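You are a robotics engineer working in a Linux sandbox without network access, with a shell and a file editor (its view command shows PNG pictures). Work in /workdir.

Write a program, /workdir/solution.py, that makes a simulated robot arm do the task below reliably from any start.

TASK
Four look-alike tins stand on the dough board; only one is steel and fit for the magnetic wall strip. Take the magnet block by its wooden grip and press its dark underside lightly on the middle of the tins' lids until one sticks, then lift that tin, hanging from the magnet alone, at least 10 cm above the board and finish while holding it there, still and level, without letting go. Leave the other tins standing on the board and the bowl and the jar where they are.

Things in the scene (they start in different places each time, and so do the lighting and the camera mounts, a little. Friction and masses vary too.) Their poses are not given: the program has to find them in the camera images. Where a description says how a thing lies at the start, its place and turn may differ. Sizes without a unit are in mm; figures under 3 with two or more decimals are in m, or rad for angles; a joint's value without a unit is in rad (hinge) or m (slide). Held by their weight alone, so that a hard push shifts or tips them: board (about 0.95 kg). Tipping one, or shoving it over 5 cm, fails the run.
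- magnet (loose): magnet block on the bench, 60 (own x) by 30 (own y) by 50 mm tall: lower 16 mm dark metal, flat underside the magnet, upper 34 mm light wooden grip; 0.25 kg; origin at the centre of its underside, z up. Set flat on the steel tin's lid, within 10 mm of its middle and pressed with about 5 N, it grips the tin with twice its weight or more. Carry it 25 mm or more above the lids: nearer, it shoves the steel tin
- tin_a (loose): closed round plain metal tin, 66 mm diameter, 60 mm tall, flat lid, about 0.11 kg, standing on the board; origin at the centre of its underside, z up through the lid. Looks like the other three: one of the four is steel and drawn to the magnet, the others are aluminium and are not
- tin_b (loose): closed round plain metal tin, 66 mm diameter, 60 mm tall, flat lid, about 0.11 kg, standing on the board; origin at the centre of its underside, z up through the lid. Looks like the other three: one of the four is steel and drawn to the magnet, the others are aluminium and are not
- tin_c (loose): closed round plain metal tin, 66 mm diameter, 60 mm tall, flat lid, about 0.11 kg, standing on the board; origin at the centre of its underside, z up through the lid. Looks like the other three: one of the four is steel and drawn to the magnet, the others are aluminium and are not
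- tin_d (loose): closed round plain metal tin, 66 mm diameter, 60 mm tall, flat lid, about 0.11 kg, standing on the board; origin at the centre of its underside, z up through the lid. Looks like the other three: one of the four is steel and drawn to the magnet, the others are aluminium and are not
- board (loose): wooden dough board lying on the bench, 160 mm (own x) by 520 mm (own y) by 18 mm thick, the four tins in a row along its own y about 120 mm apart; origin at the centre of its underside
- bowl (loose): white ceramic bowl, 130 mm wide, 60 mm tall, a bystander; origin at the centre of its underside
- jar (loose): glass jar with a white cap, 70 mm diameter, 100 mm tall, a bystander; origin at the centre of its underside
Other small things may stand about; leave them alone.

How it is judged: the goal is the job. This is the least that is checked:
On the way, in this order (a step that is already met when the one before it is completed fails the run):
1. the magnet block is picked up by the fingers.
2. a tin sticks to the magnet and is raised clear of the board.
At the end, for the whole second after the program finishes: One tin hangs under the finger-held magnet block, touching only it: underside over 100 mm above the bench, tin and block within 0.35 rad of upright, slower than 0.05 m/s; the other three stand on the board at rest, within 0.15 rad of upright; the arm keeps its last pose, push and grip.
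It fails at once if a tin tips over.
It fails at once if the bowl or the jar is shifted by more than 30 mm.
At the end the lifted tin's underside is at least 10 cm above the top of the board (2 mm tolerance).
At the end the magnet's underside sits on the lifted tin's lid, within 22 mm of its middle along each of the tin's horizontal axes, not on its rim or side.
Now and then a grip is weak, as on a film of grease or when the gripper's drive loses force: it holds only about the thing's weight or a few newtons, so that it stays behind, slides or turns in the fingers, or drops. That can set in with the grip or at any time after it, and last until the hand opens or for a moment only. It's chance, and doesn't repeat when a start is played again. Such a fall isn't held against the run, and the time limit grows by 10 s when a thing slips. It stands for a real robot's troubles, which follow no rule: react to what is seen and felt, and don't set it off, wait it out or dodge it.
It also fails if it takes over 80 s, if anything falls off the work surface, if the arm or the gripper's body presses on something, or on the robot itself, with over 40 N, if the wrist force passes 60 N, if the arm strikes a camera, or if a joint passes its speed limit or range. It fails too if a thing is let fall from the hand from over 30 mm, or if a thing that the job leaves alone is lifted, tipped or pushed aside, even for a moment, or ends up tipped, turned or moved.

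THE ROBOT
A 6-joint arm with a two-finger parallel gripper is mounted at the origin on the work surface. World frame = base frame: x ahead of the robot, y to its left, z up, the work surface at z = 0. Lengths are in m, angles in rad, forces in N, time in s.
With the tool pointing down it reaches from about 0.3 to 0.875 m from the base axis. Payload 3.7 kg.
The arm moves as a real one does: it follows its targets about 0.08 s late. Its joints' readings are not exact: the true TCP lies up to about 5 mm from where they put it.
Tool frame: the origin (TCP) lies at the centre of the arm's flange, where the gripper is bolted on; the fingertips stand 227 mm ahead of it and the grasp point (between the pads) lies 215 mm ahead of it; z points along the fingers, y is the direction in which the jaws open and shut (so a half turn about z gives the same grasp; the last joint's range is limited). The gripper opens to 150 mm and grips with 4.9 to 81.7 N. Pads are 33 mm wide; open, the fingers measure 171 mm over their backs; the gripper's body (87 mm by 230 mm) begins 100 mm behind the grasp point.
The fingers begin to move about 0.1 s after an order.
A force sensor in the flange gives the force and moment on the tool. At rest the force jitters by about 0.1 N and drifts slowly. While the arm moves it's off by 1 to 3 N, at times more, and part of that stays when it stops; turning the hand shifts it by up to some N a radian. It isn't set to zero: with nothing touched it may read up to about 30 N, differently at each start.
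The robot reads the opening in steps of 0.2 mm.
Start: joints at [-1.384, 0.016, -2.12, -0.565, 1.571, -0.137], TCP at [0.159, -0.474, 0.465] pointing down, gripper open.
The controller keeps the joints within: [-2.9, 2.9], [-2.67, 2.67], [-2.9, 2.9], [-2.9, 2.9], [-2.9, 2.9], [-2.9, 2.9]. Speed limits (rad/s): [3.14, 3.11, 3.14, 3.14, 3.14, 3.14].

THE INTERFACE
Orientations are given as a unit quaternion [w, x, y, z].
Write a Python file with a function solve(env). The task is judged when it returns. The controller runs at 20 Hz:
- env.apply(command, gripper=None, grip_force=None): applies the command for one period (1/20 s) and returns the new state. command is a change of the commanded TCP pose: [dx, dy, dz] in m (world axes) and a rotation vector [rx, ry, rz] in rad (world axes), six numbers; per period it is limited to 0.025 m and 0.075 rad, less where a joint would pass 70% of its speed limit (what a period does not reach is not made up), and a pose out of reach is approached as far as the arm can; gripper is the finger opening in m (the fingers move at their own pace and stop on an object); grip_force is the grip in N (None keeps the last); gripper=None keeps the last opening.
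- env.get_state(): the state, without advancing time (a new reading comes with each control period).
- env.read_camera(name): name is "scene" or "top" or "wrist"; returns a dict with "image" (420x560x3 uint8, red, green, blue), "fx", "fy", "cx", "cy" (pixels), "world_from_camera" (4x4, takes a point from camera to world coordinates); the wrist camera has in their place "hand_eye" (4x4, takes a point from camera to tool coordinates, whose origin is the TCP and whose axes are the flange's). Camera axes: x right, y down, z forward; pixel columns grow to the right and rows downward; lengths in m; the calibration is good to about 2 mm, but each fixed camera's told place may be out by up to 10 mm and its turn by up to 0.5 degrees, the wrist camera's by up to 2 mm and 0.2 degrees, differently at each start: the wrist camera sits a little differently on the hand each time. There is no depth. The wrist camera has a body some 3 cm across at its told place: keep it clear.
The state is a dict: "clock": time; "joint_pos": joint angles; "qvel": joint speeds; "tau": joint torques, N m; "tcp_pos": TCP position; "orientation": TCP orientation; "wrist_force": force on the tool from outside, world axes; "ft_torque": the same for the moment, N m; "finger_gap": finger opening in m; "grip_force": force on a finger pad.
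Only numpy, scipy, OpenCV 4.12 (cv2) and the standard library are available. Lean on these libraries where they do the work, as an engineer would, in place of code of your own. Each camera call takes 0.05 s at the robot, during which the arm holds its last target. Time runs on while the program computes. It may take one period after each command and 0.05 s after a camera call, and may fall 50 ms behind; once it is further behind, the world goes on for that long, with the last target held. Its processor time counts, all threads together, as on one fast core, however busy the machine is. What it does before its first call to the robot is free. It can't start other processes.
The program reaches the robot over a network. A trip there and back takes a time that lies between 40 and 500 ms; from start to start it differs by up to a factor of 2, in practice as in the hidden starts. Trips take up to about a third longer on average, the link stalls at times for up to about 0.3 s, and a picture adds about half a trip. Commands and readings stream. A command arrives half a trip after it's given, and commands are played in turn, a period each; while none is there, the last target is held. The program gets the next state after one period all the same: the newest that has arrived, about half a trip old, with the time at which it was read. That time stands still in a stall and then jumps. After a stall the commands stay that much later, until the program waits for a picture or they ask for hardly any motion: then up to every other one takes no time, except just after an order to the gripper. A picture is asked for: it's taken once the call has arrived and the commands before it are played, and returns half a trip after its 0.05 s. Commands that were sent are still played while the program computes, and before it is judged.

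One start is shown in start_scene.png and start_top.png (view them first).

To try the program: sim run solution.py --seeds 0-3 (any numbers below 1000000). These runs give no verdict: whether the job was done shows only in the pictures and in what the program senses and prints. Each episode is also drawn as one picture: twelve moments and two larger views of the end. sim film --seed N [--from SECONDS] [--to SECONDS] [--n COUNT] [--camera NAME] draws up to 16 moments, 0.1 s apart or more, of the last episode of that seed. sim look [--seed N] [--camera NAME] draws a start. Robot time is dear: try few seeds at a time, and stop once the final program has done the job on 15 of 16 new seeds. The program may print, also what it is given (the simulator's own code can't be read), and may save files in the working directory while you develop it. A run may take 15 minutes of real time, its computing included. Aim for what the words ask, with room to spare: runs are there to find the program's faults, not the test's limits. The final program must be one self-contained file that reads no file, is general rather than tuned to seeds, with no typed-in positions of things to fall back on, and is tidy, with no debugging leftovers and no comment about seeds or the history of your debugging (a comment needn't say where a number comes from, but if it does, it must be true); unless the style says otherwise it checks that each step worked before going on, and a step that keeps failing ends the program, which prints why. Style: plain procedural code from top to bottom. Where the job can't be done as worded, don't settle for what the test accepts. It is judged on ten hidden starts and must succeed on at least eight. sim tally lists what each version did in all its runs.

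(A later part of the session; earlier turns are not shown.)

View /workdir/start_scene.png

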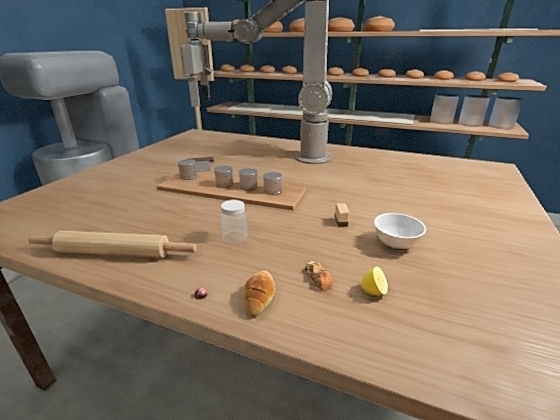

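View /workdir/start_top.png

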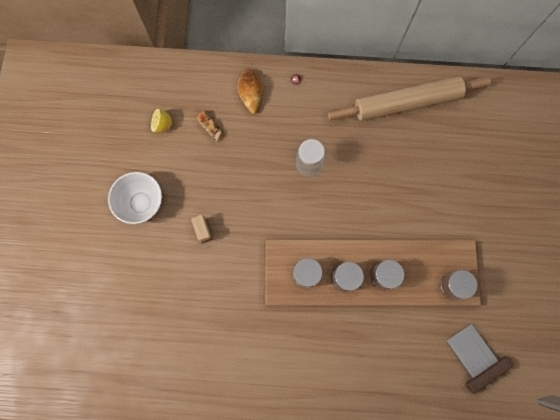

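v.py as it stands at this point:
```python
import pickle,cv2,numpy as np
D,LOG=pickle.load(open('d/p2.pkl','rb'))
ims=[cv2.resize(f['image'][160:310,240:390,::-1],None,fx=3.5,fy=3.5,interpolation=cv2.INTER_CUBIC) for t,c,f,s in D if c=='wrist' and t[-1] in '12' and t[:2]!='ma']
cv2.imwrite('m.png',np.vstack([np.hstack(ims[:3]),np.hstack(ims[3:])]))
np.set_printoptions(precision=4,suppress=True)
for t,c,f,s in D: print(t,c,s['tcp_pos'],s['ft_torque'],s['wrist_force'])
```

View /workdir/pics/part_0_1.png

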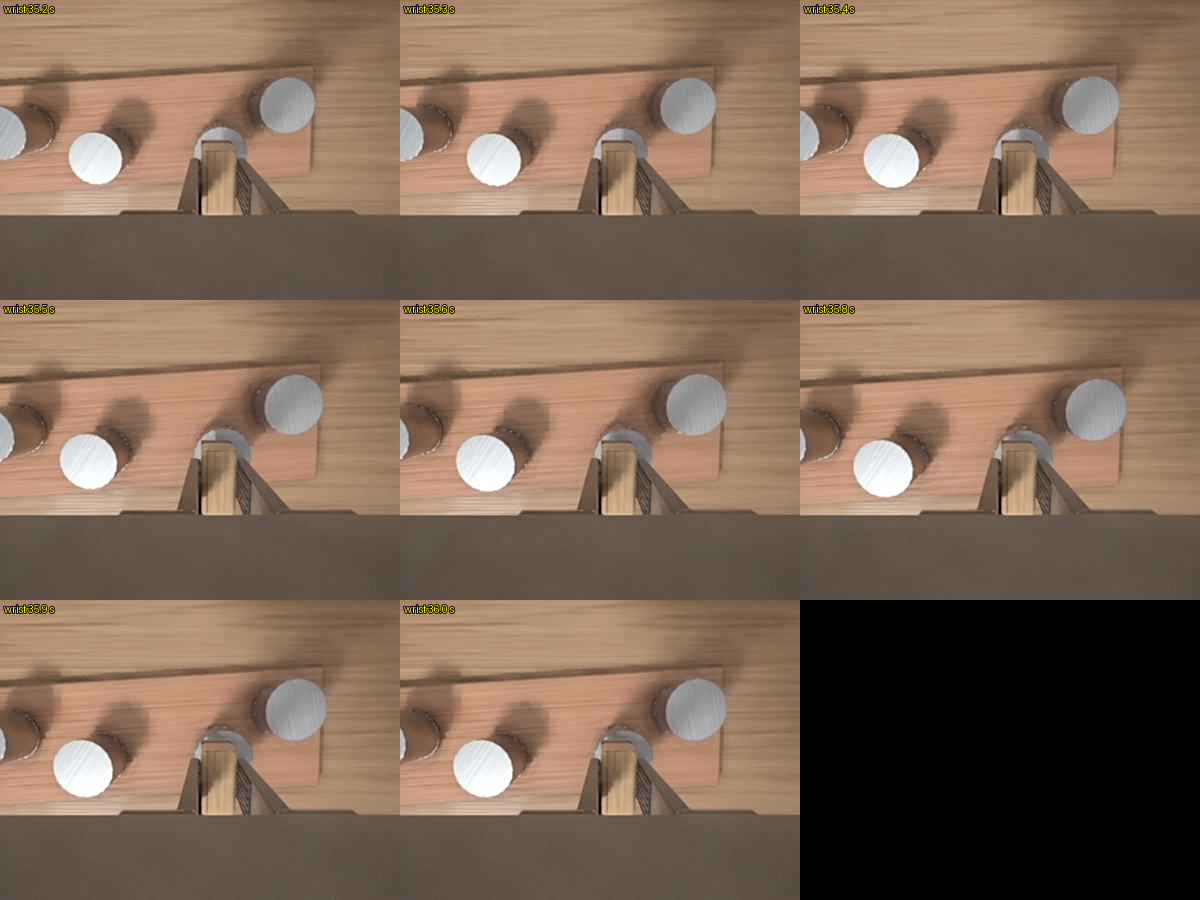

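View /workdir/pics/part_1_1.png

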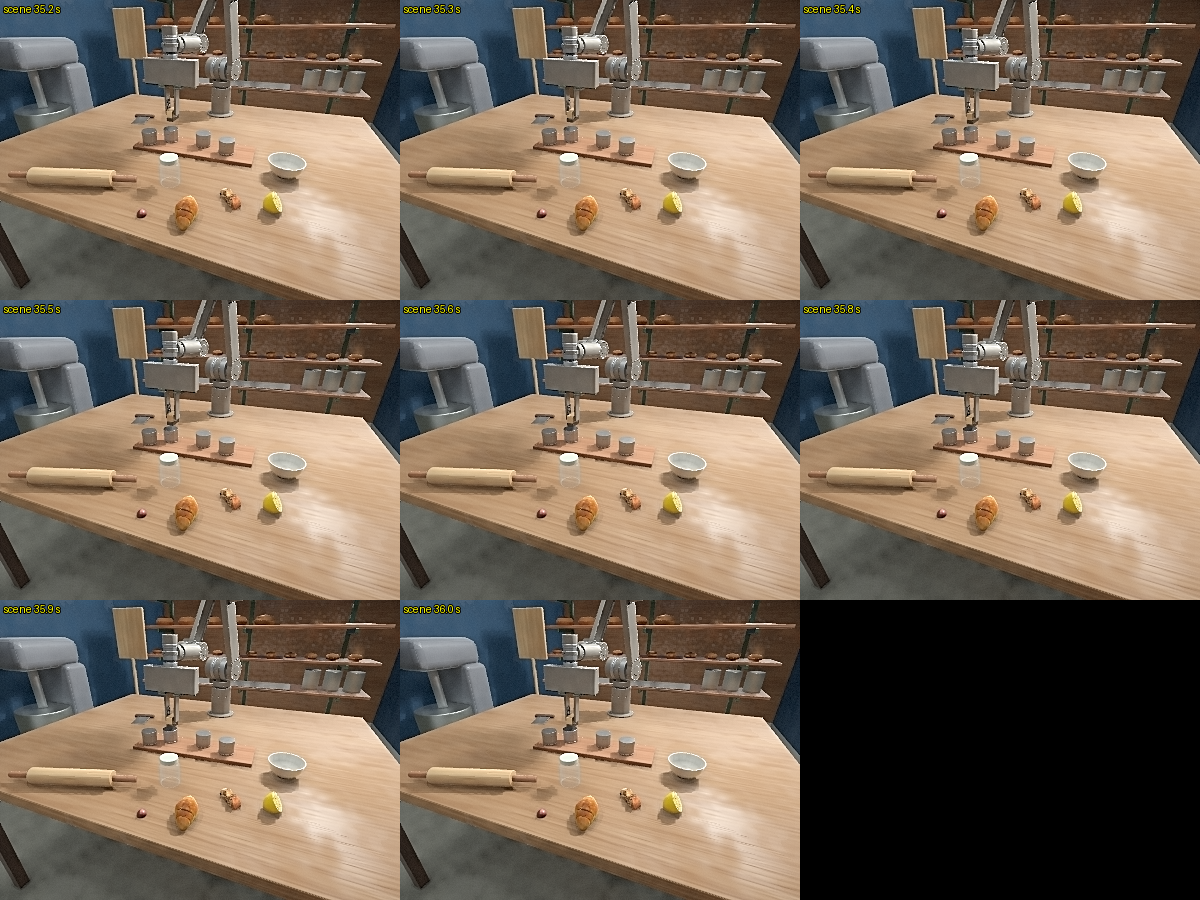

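```bash
cd /workdir; sim film --seed 1 --from 37.2 --to 37.3 --n 1 --camera scene; sim film --seed 1 --from 30.6 --to 30.7 --n 1 --camera scene; cat > v.py <<'E'
import pickle,cv2,numpy as np,glob
from scipy.spatial.transform import Rotation as Rot
D,LOG=pickle.load(open('d/p2.pkl','rb'))
def pose(f,s):
    T=np.eye(4);T[:3,:3]=Rot.from_quat(s['orientation'],scalar_first=True).as_matrix();T[:3,3]=s['tcp_pos'];return T@f['hand_eye']
def proj(f,T,P):
    q=(P-T[:3,3])@T[:3,:3];return np.c_[q[:,0]/q[:,2]*f['fx']+f['cx'],q[:,1]/q[:,2]*f['fy']+f['cy']]
def bp(f,T,u,v,z):
    d=T[:3,:3]@[(u-f['cx'])/f['fx'],(v-f['cy'])/f['fy'],1];return T[:3,3]+d*(z-T[2,3])/d[2]
W={t:(f,pose(f,s)) for t,c,f,s in D if c=='wrist'}
tins=[bp(*W['tins'],u,v,.078) for u,v in [(134,149.5),(238.5,178.5),(378,172.5),(453,118.5)]];print(tins)
a=np.linspace(0,6.283,40);ims=[]
for t in ['over1','press1','up1','over2','press2','up2']:
    f,T=W[t];im=cv2.resize(f['image'][160:310,240:390,::-1],None,fx=4,fy=4,interpolation=cv2.INTER_CUBIC)
    for c in tins:
      for z,col in((.078,(0,255,0)),(.018,(255,0,0))):
        for p in proj(f,T,np.c_[c[0]+.033*np.cos(a),c[1]+.033*np.sin(a),a*0+z]):
            cv2.circle(im,(int((p[0]-240+.5)*4),int((p[1]-160+.5)*4)),2,col,-1)
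    ims.append(im)
cv2.imwrite('m.png',np.vstack([np.hstack(ims[:3]),np.hstack(ims[3:])]))
L=[cv2.imread(f) for f in sorted(glob.glob('pics/part_*'))[-2:]];print([l.shape for l in L])
cv2.imwrite('m2.png',np.hstack([cv2.resize(l[80:170,130:240],None,fx=7,fy=7,interpolation=cv2.INTER_CUBIC) for l in L]))
E
python3 v.py
```

View /workdir/m.png

View /workdir/m2.png

```text
picture: /workdir/pics/part_2_1.png
picture: /workdir/pics/part_3_1.png
[array([0.54891066, 0.18867052, 0.078     ]), array([0.51740083, 0.07577398, 0.078     ]), array([ 0.52399772, -0.07822094,  0.078     ]), array([ 0.58134765, -0.15470519,  0.078     ])]
[(450, 1200, 3), (450, 1200, 3)]
```

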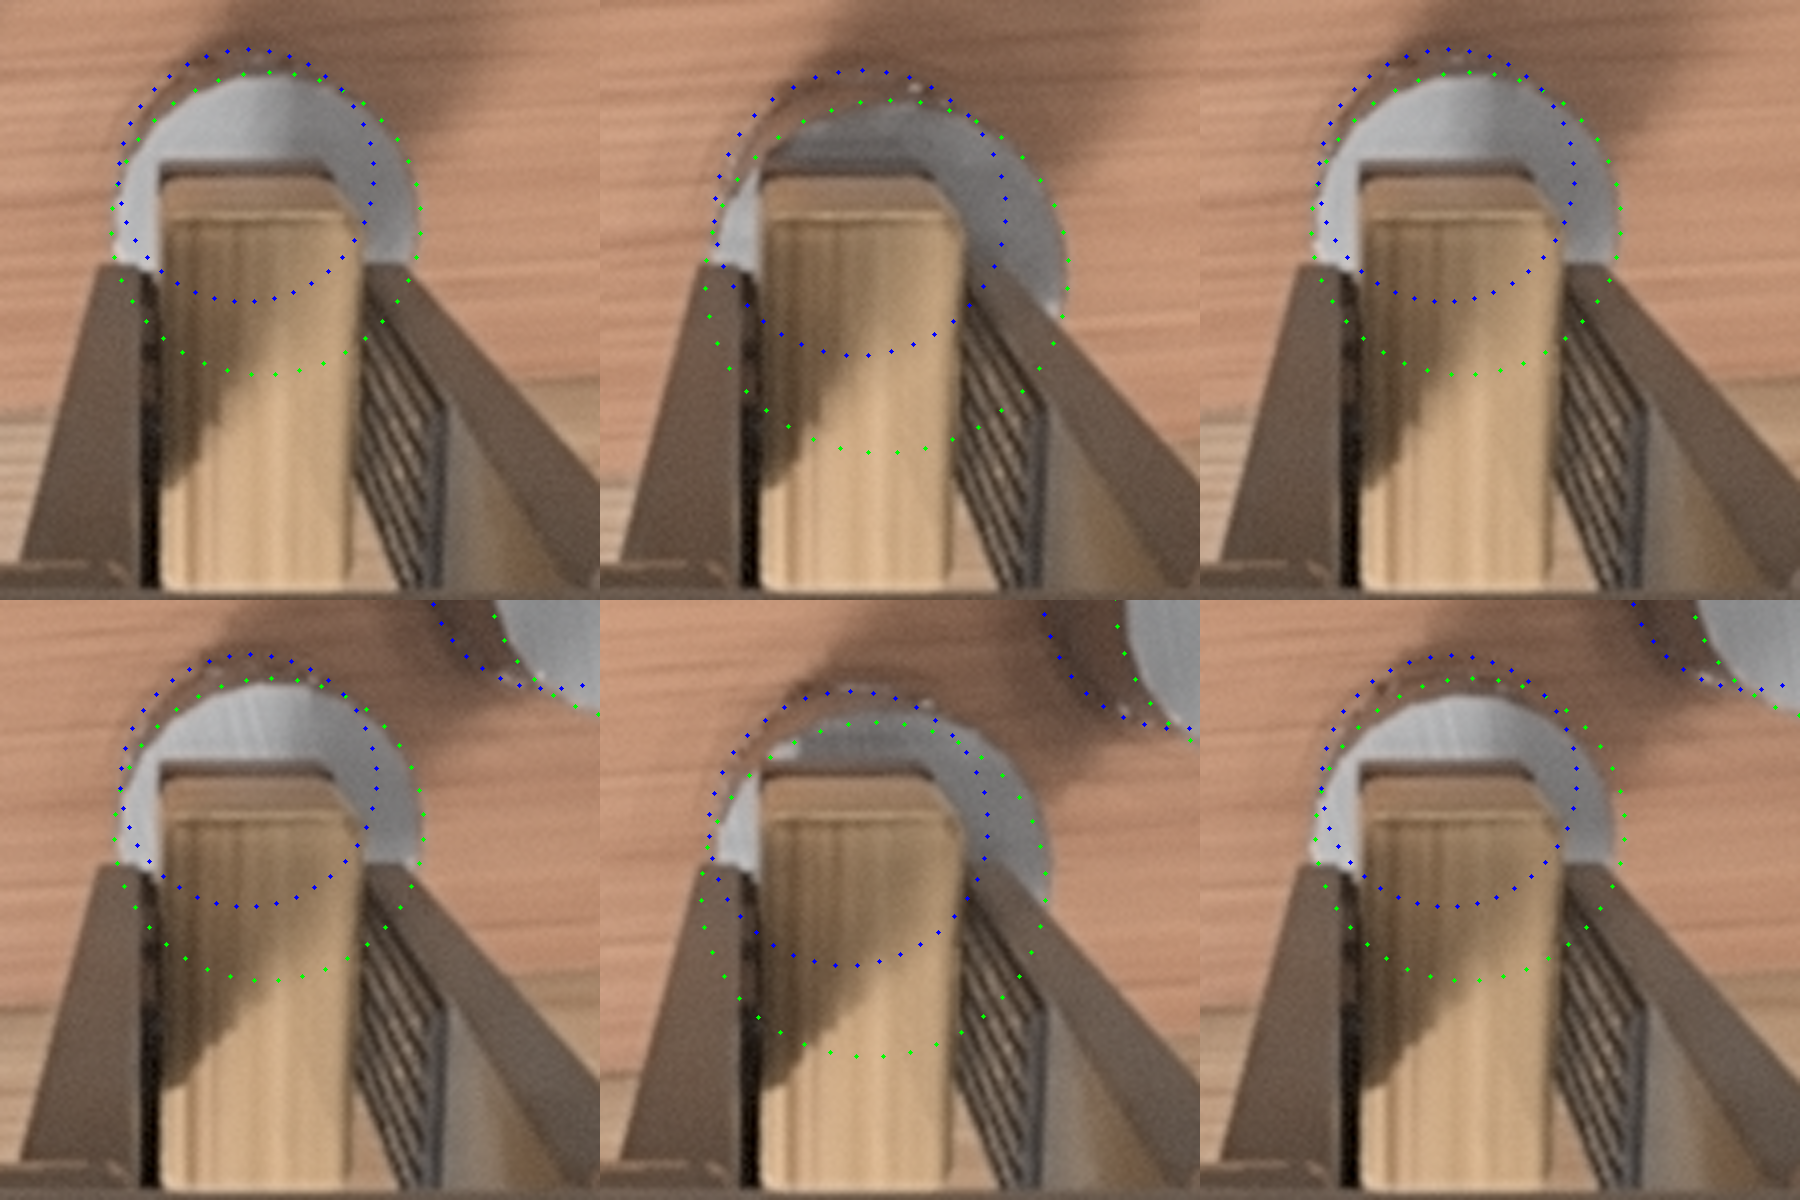

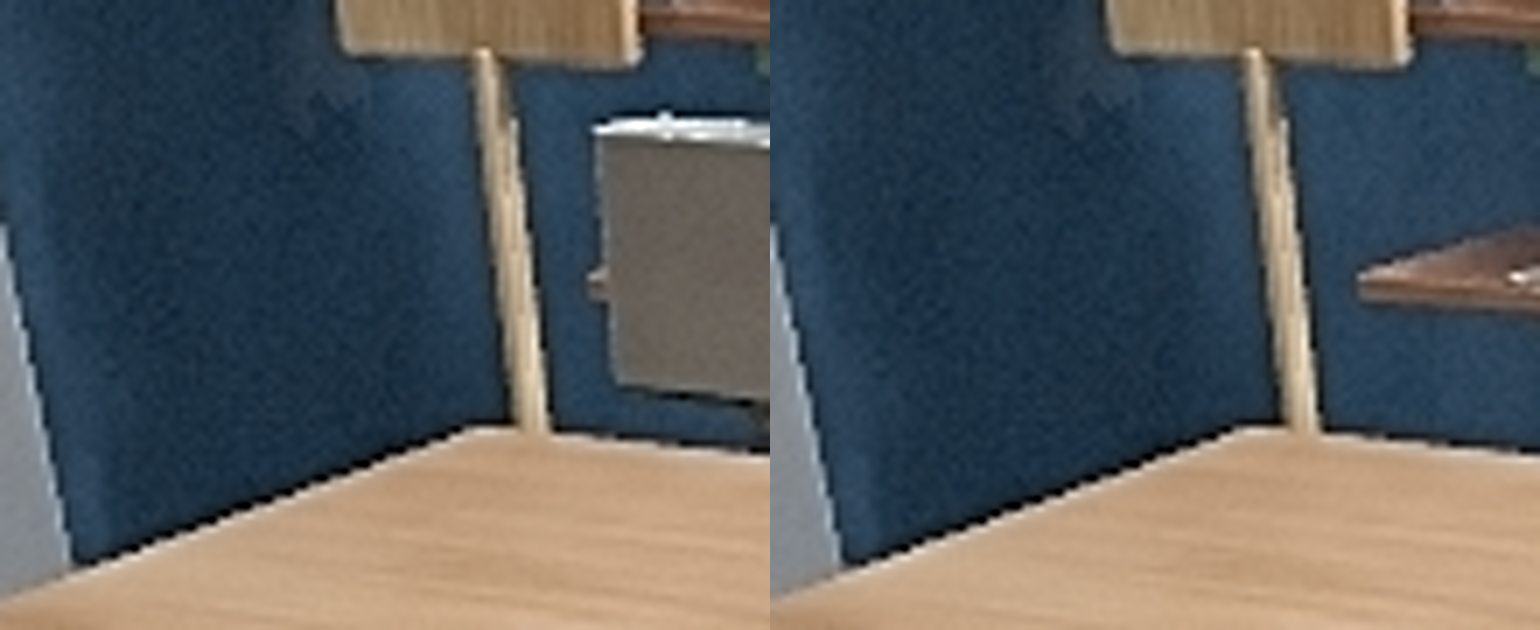

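```bash
cd /workdir; python3 -c "
import cv2,numpy as np
L=[cv2.imread(f'pics/part_{i}_1.png') for i in (2,3)]
cv2.imwrite('m2.png',np.hstack([cv2.resize(l[150:240,210:340],None,fx=7,fy=7,interpolation=cv2.INTER_CUBIC) for l in L]))"
```

View /workdir/m2.png

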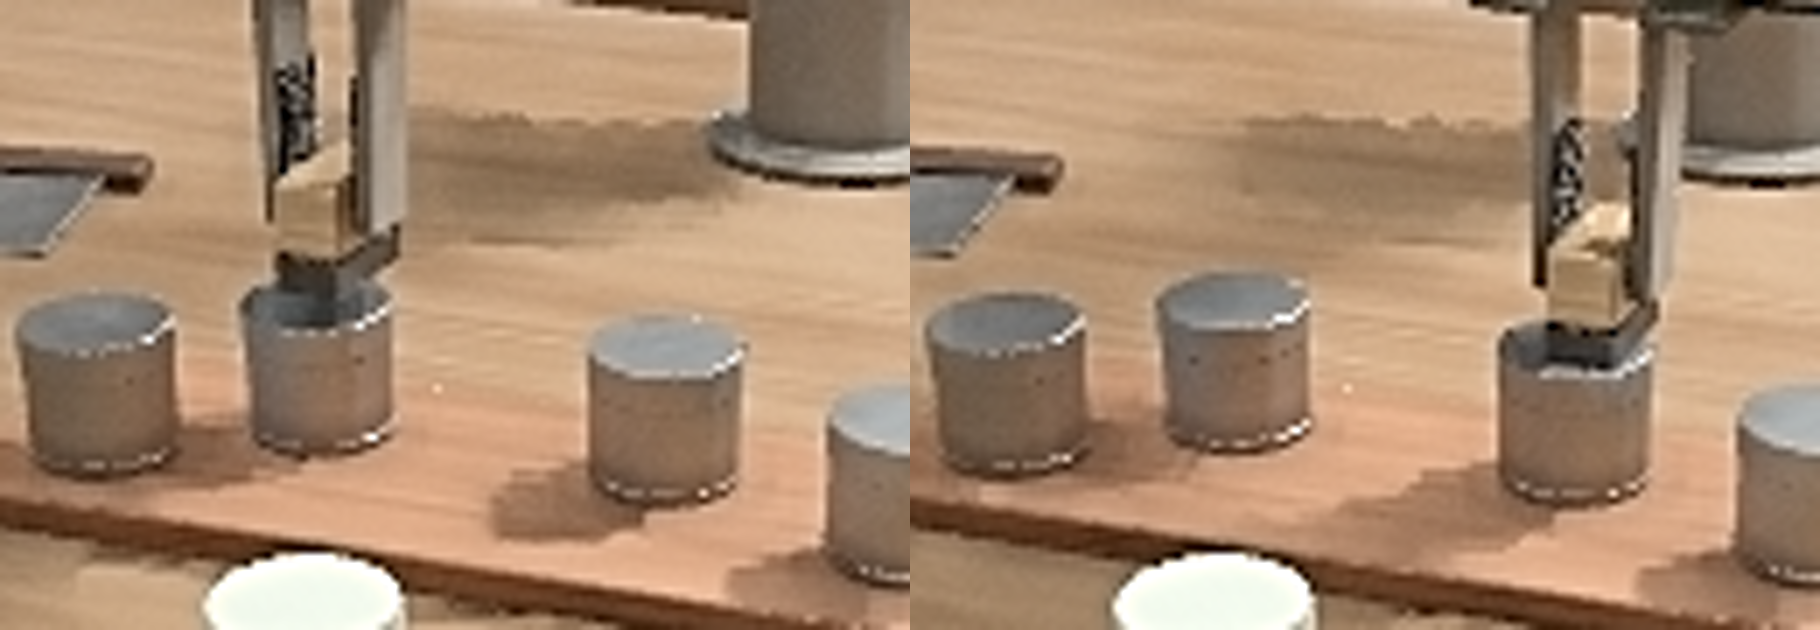

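```bash
cd /workdir; for t in 35.4 35.5 35.6 35.7 38.2 38.3 38.4 38.5 38.6 38.7; do sim film --seed 1 --from $t --to $(python3 -c "print($t+.1)") --n 1 --camera scene; done; python3 -c "
import cv2,numpy as np
L=[cv2.resize(cv2.imread(f'pics/part_{i}_1.png')[150:225,230:285],None,fx=6,fy=6,interpolation=cv2.INTER_CUBIC) for i in range(4,14)]
cv2.imwrite('m2.png',np.vstack([np.hstack(L[:5]),np.hstack(L[5:])]))"
```

View /workdir/m2.png

```text
picture: /workdir/pics/part_4_1.png
picture: /workdir/pics/part_5_1.png
picture: /workdir/pics/part_6_1.png
picture: /workdir/pics/part_7_1.png
picture: /workdir/pics/part_8_1.png
picture: /workdir/pics/part_9_1.png
picture: /workdir/pics/part_10_1.png
picture: /workdir/pics/part_11_1.png
picture: /workdir/pics/part_12_1.png
picture: /workdir/pics/part_13_1.png
```

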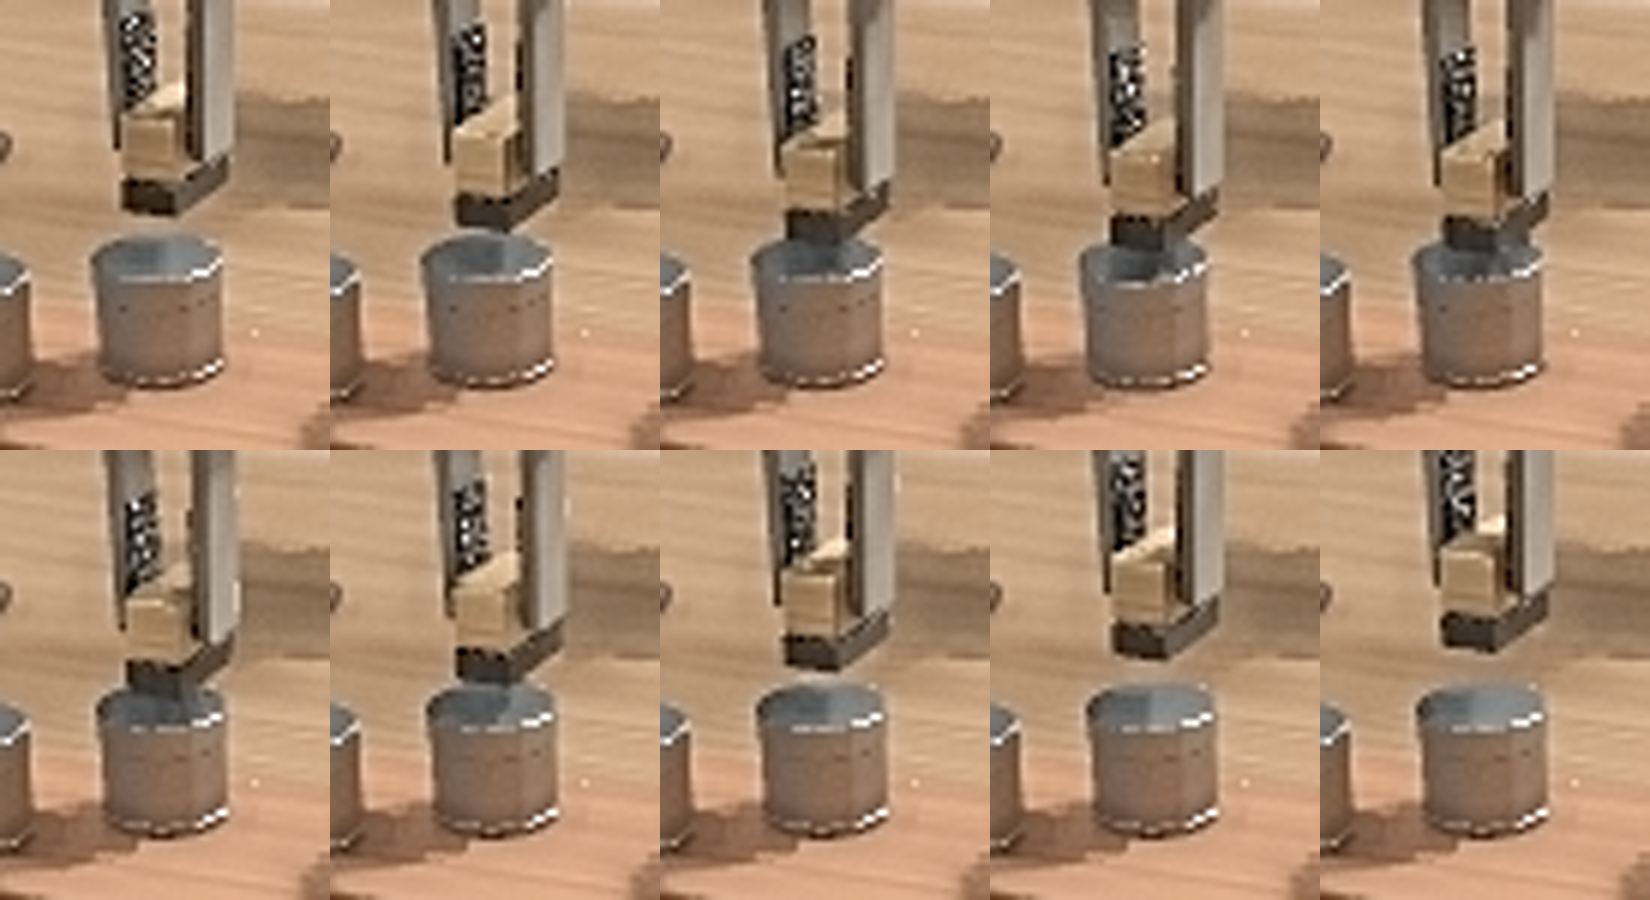

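```bash
cd /workdir; mkdir -p tops; for s in $(seq 10 57); do f=$(sim look --seed $s --camera top | sed 's/picture: //'); mv $f tops/$s.png; done; ls tops | wc -l
cat > vis.py <<'E'
import itertools

import cv2
import numpy as np
from scipy.ndimage import map_coordinates
from scipy.optimize import least_squares
from scipy.spatial.transform import Rotation

BOARD_TOP = 0.018
LID_Z = BOARD_TOP + 0.060
LID_RADIUS = 0.033
BLOCK = np.array([0.060, 0.030, 0.050])

def make_view(frame, pose):
    lens = np.array([[frame["fx"], 0, frame["cx"]], [0, frame["fy"], frame["cy"]], [0, 0, 1]])
    log = np.log(frame["image"].astype(np.float32) + 8)
    return {"matrix": lens @ np.linalg.inv(pose)[:3], "eye": pose[:3, 3],
            "light": log[..., 1].copy(), "grey": log[..., 2] - log[..., 0], "yellow": log[..., 1] - log[..., 0]}

def project(view, points):
    pixels = points @ view["matrix"][:, :3].T + view["matrix"][:, 3]
    return pixels[..., :2] / pixels[..., 2:]

def plan_view(view, channel, centre, half, step, yaw=0.0):
    n = int(half / step)
    c, s = np.cos(yaw) * step, np.sin(yaw) * step
    to_world = np.array([[c, -s, centre[0] - n * (c - s)], [s, c, centre[1] - n * (s + c)], [0, 0, centre[2]], [0, 0, 1]])
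    image = cv2.warpPerspective(view[channel], view["matrix"] @ to_world, (2 * n + 1, 2 * n + 1),
                                flags=cv2.INTER_LINEAR | cv2.WARP_INVERSE_MAP, borderMode=cv2.BORDER_REPLICATE)
    return image, to_world[:3]

def peaks(score, count, spacing):
    score = score.copy()
    found = []
    for _ in range(count):
        _, value, _, place = cv2.minMaxLoc(score)
        found.append((value, np.array([*place, 1.0])))
        cv2.circle(score, place, spacing, -9, -1)
    return found

def find_tins(view):
    step = 0.003
    grey, to_world = plan_view(view, "grey", [0.55, 0, LID_Z], 0.55, step)
    light, _ = plan_view(view, "light", [0.55, 0, LID_Z], 0.55, step)
    x, y = np.mgrid[-16:17, -16:17] * step
    r = np.hypot(x, y)
    mean = lambda m: cv2.filter2D(grey, -1, (m / m.sum()).astype(np.float32))
    ring = (r > LID_RADIUS + 0.003) & (r < LID_RADIUS + 0.013)
    disc = (r < LID_RADIUS - 0.003)
    sectors = [x > abs(y), -x > abs(y), y > abs(x), -y > abs(x)]
    score = np.min([mean(disc & s) - mean(ring & s) for s in sectors], axis=0)
    return [(v, to_world @ p, light[int(p[1]),int(p[0])]) for v, p in peaks(score, 7, 20)]

def block_candidates(view, centre, half, step, count):
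    found = []
    a, b = round(BLOCK[0] / 2 / step), round(BLOCK[1] / 2 / step)
    w = round(0.004 / step)
    for yaw in np.arange(0, np.pi, np.pi / 18):
        light, to_world = plan_view(view, "light", centre, half, step, yaw)
        inner = cv2.blur(light, (2 * (a - w) + 1, 2 * (b - w) + 1))
        spread = np.sqrt(np.abs(cv2.blur(light ** 2, (2 * (a - w) + 1, 2 * (b - w) + 1)) - inner ** 2))
        ends, sides = cv2.blur(light, (w + 1, 2 * b - 1)), cv2.blur(light, (2 * a - 1, w + 1))
        rims = np.array([np.roll(ends, a + w, 1), np.roll(ends, -a - w, 1), np.roll(sides, b + w, 0), np.roll(sides, -b - w, 0)])
        contrast = np.clip(inner - rims, -1, 0.35)
        score = contrast.min(axis=0) + contrast.mean(axis=0) - 2 * spread
        found += [(value, to_world @ place, yaw) for value, place in peaks(score, count, a)]
    best = []
    for candidate in sorted(found, key=lambda c: -c[0]):
        if all(np.linalg.norm(candidate[1] - other[1]) > 0.04 for other in best):
            best.append(candidate)
    return best[:count]
E
cat > t1.py <<'E'
from vis import *
import pickle,glob,time
cv2.setNumThreads(1)
f=pickle.load(open(sorted(glob.glob('d/start*'))[0],'rb'))['top']
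ims=[]
for s in range(10,58):
    im=cv2.imread(f'tops/{s}.png'); f['image']=im[:,:,::-1]
    v=make_view(f,f['world_from_camera'])
    t=time.time();T=find_tins(v);t1=time.time()-t
    B=block_candidates(v,[.55,0,.05],.6,.002,3);t2=time.time()-t
    print(s,[round(x[0],2) for x in T],[(round(b[0],2),b[1][:2].round(2).tolist()) for b in B],round(t1,2),round(t2,2))
    for i,x in enumerate(T[:5]): cv2.putText(im,str(i),tuple(project(v,x[1]).astype(int)+[-5,5]),0,.5,(0,0,255),2)
    for i,x in enumerate(B): cv2.circle(im,tuple(project(v,x[1]).astype(int)),22,(0,255,0) if i==0 else (255,0,0),2 if i==0 else 1)
    ims.append(cv2.resize(im,None,fx=.6,fy=.6,interpolation=cv2.INTER_AREA))
cv2.imwrite('m.png',np.vstack([np.hstack(ims[i:i+6]) for i in range(0,48,6)]))
E
python3 t1.py
```

View /workdir/m.png

```text
48
10 [0.47, 0.46, 0.44, 0.44, 0.21, 0.09, 0.08] [(0.62, [0.47, 0.38]), (0.43, [0.86, 0.4]), (0.28, [0.92, 0.17])] 0.04 0.22
11 [0.55, 0.54, 0.47, 0.45, 0.22, 0.11, 0.11] [(0.5, [0.49, 0.43]), (0.32, [0.83, 0.36]), (0.25, [0.77, -0.01])] 0.04 0.19
12 [0.55, 0.53, 0.5, 0.47, 0.26, 0.09, 0.07] [(0.46, [0.51, 0.42]), (0.37, [0.8, 0.41]), (0.28, [0.89, 0.18])] 0.04 0.19
13 [0.41, 0.41, 0.41, 0.4, 0.23, 0.11, 0.11] [(0.5, [0.43, 0.37]), (0.41, [0.83, 0.4]), (0.24, [0.82, -0.01])] 0.04 0.19
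14 [0.4, 0.39, 0.34, 0.31, 0.29, 0.1, 0.08] [(0.61, [0.54, 0.3]), (0.35, [0.57, -0.15]), (0.26, [0.6, -0.06])] 0.04 0.19
15 [0.42, 0.41, 0.41, 0.4, 0.26, 0.08, 0.08] [(0.4, [0.4, 0.4]), (0.3, [0.85, 0.36]), (0.26, [0.84, -0.01])] 0.04 0.18
16 [0.52, 0.51, 0.5, 0.49, 0.21, 0.09, 0.08] [(0.64, [0.37, 0.45]), (0.41, [0.89, 0.11]), (0.37, [0.84, 0.35])] 0.04 0.19
17 [0.41, 0.4, 0.39, 0.39, 0.18, 0.08, 0.08] [(0.63, [0.58, 0.21]), (0.44, [0.84, 0.38]), (0.24, [0.9, 0.15])] 0.04 0.19
18 [0.5, 0.48, 0.48, 0.47, 0.17, 0.09, 0.08] [(0.55, [0.5, 0.35]), (0.34, [0.85, 0.37]), (0.29, [1.08, 0.02])] 0.04 0.19
19 [0.46, 0.46, 0.42, 0.35, 0.24, 0.08, 0.08] [(0.56, [0.49, 0.35]), (0.37, [0.81, 0.4]), (0.31, [0.89, 0.17])] 0.04 0.19
20 [0.43, 0.39, 0.38, 0.37, 0.2, 0.09, 0.08] [(0.64, [0.39, 0.32]), (0.41, [0.84, 0.4]), (0.32, [0.91, 0.17])] 0.04 0.19
21 [0.48, 0.44, 0.42, 0.38, 0.18, 0.1, 0.09] [(0.62, [0.46, 0.33]), (0.31, [0.58, 0.0]), (0.23, [1.08, -0.57])] 0.04 0.18
22 [0.47, 0.44, 0.43, 0.42, 0.27, 0.11, 0.1] [(0.64, [0.5, 0.4]), (0.36, [0.85, 0.38]), (0.24, [0.83, 0.02])] 0.04 0.19
23 [0.43, 0.42, 0.39, 0.38, 0.21, 0.09, 0.09] [(0.46, [0.5, 0.44]), (0.28, [0.55, 0.05]), (0.28, [0.47, -0.13])] 0.04 0.18
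24 [0.48, 0.47, 0.45, 0.44, 0.24, 0.09, 0.09] [(0.6, [0.56, 0.32]), (0.42, [0.83, 0.38]), (0.25, [0.81, 0.07])] 0.04 0.18
25 [0.42, 0.41, 0.4, 0.38, 0.22, 0.13, 0.08] [(0.64, [0.52, 0.31]), (0.28, [0.81, -0.02]), (0.27, [0.84, 0.39])] 0.04 0.18
26 [0.46, 0.46, 0.45, 0.44, 0.23, 0.12, 0.06] [(0.61, [0.45, 0.31]), (0.36, [0.84, 0.38]), (0.25, [0.64, -0.29])] 0.04 0.19
27 [0.49, 0.47, 0.45, 0.42, 0.26, 0.11, 0.1] [(0.64, [0.41, 0.39]), (0.27, [0.82, 0.02]), (0.26, [0.4, -0.27])] 0.04 0.19
28 [0.49, 0.47, 0.45, 0.42, 0.25, 0.08, 0.08] [(0.48, [0.46, 0.28]), (0.29, [0.84, 0.35]), (0.28, [0.53, 0.02])] 0.04 0.19
29 [0.52, 0.51, 0.49, 0.46, 0.25, 0.13, 0.08] [(0.55, [0.57, 0.36]), (0.26, [0.92, -0.47]), (0.24, [0.85, 0.05])] 0.04 0.19
30 [0.5, 0.49, 0.49, 0.47, 0.27, 0.08, 0.07] [(0.63, [0.47, 0.33]), (0.39, [0.82, 0.39]), (0.31, [0.89, 0.16])] 0.04 0.19
31 [0.38, 0.38, 0.36, 0.35, 0.2, 0.09, 0.08] [(0.58, [0.33, 0.45]), (0.33, [0.77, 0.42]), (0.25, [0.88, -0.1])] 0.04 0.19
32 [0.46, 0.45, 0.43, 0.43, 0.21, 0.08, 0.07] [(0.4, [0.85, 0.42]), (0.35, [0.47, 0.29]), (0.23, [0.84, 0.0])] 0.04 0.19
33 [0.49, 0.47, 0.45, 0.42, 0.24, 0.09, 0.08] [(0.56, [0.65, 0.33]), (0.4, [0.86, 0.39]), (0.22, [0.53, -0.23])] 0.04 0.2
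34 [0.44, 0.41, 0.4, 0.4, 0.22, 0.08, 0.07] [(0.64, [0.44, 0.36]), (0.27, [0.82, 0.07]), (0.27, [0.81, 0.39])] 0.04 0.19
35 [0.43, 0.42, 0.41, 0.39, 0.12, 0.08, 0.08] [(0.42, [0.46, 0.24]), (0.31, [0.83, 0.39]), (0.27, [0.89, 0.15])] 0.04 0.19
36 [0.51, 0.49, 0.48, 0.44, 0.19, 0.14, 0.1] [(0.47, [0.49, 0.36]), (0.23, [0.79, 0.44]), (0.23, [0.82, 0.11])] 0.04 0.19
37 [0.54, 0.52, 0.51, 0.43, 0.22, 0.08, 0.08] [(0.61, [0.38, 0.24]), (0.43, [0.81, 0.39]), (0.24, [0.81, 0.02])] 0.04 0.18
38 [0.44, 0.43, 0.41, 0.37, 0.23, 0.08, 0.08] [(0.54, [0.44, 0.29]), (0.31, [0.53, -0.17]), (0.29, [0.86, 0.37])] 0.04 0.19
39 [0.51, 0.47, 0.44, 0.43, 0.22, 0.09, 0.08] [(0.63, [0.33, 0.39]), (0.4, [0.39, -0.13]), (0.31, [0.4, -0.24])] 0.04 0.18
40 [0.43, 0.43, 0.43, 0.38, 0.2, 0.07, 0.07] [(0.57, [0.42, 0.28]), (0.43, [0.82, 0.38]), (0.29, [0.88, 0.15])] 0.04 0.18
41 [0.5, 0.48, 0.48, 0.46, 0.18, 0.07, 0.07] [(0.52, [0.6, 0.34]), (0.26, [0.85, 0.4]), (0.25, [0.45, -0.08])] 0.04 0.19
42 [0.44, 0.43, 0.43, 0.42, 0.24, 0.09, 0.08] [(0.62, [0.43, 0.4]), (0.26, [0.81, 0.43]), (0.24, [0.82, 0.18])] 0.04 0.18
43 [0.48, 0.48, 0.47, 0.46, 0.17, 0.1, 0.1] [(0.59, [0.5, 0.28]), (0.46, [0.84, 0.4]), (0.22, [0.58, -0.34])] 0.04 0.18
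44 [0.44, 0.43, 0.42, 0.39, 0.27, 0.1, 0.09] [(0.5, [0.51, 0.27]), (0.33, [0.55, -0.12]), (0.27, [0.5, -0.02])] 0.04 0.19
45 [0.46, 0.46, 0.44, 0.44, 0.18, 0.1, 0.09] [(0.57, [0.5, 0.41]), (0.43, [0.85, 0.38]), (0.29, [1.19, 0.01])] 0.04 0.19
46 [0.44, 0.42, 0.42, 0.39, 0.2, 0.1, 0.09] [(0.63, [0.43, 0.43]), (0.31, [0.85, 0.4]), (0.26, [0.9, -0.14])] 0.04 0.2
47 [0.46, 0.46, 0.44, 0.42, 0.28, 0.09, 0.08] [(0.63, [0.41, 0.2]), (0.24, [0.54, 0.08]), (0.23, [0.8, 0.09])] 0.04 0.2
48 [0.51, 0.49, 0.44, 0.42, 0.25, 0.12, 0.1] [(0.49, [0.46, 0.24]), (0.36, [0.87, 0.37]), (0.24, [0.82, 0.09])] 0.04 0.2
49 [0.45, 0.45, 0.44, 0.42, 0.29, 0.09, 0.08] [(0.32, [0.56, 0.24]), (0.27, [0.1, -0.48]), (0.26, [0.74, -0.03])] 0.04 0.2
50 [0.44, 0.43, 0.43, 0.42, 0.17, 0.07, 0.06] [(0.63, [0.5, 0.44]), (0.45, [0.84, 0.4]), (0.35, [0.91, 0.16])] 0.04 0.19
51 [0.47, 0.45, 0.45, 0.44, 0.18, 0.16, 0.05] [(0.56, [0.38, 0.43]), (0.45, [0.81, 0.41]), (0.3, [0.88, 0.18])] 0.04 0.2
52 [0.53, 0.52, 0.52, 0.48, 0.22, 0.08, 0.06] [(0.62, [0.41, 0.39]), (0.33, [0.88, 0.2]), (0.24, [0.74, 0.18])] 0.04 0.19
53 [0.47, 0.47, 0.46, 0.45, 0.26, 0.06, 0.05] [(0.44, [0.51, 0.44]), (0.39, [0.84, 0.41]), (0.32, [0.92, 0.18])] 0.04 0.19
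54 [0.48, 0.47, 0.44, 0.39, 0.23, 0.1, 0.1] [(0.55, [0.4, 0.38]), (0.24, [1.08, 0.07]), (0.22, [0.44, -0.07])] 0.04 0.19
55 [0.45, 0.45, 0.42, 0.4, 0.22, 0.09, 0.09] [(0.48, [0.37, 0.32]), (0.43, [0.85, 0.39]), (0.29, [0.53, -0.01])] 0.04 0.19
56 [0.46, 0.43, 0.43, 0.36, 0.21, 0.09, 0.08] [(0.61, [0.46, 0.32]), (0.41, [0.83, 0.41]), (0.24, [0.82, 0.14])] 0.04 0.19
57 [0.49, 0.49, 0.46, 0.46, 0.23, 0.1, 0.09] [(0.47, [0.84, 0.38]), (0.34, [0.41, 0.39]), (0.31, [0.9, 0.14])] 0.04 0.19
```

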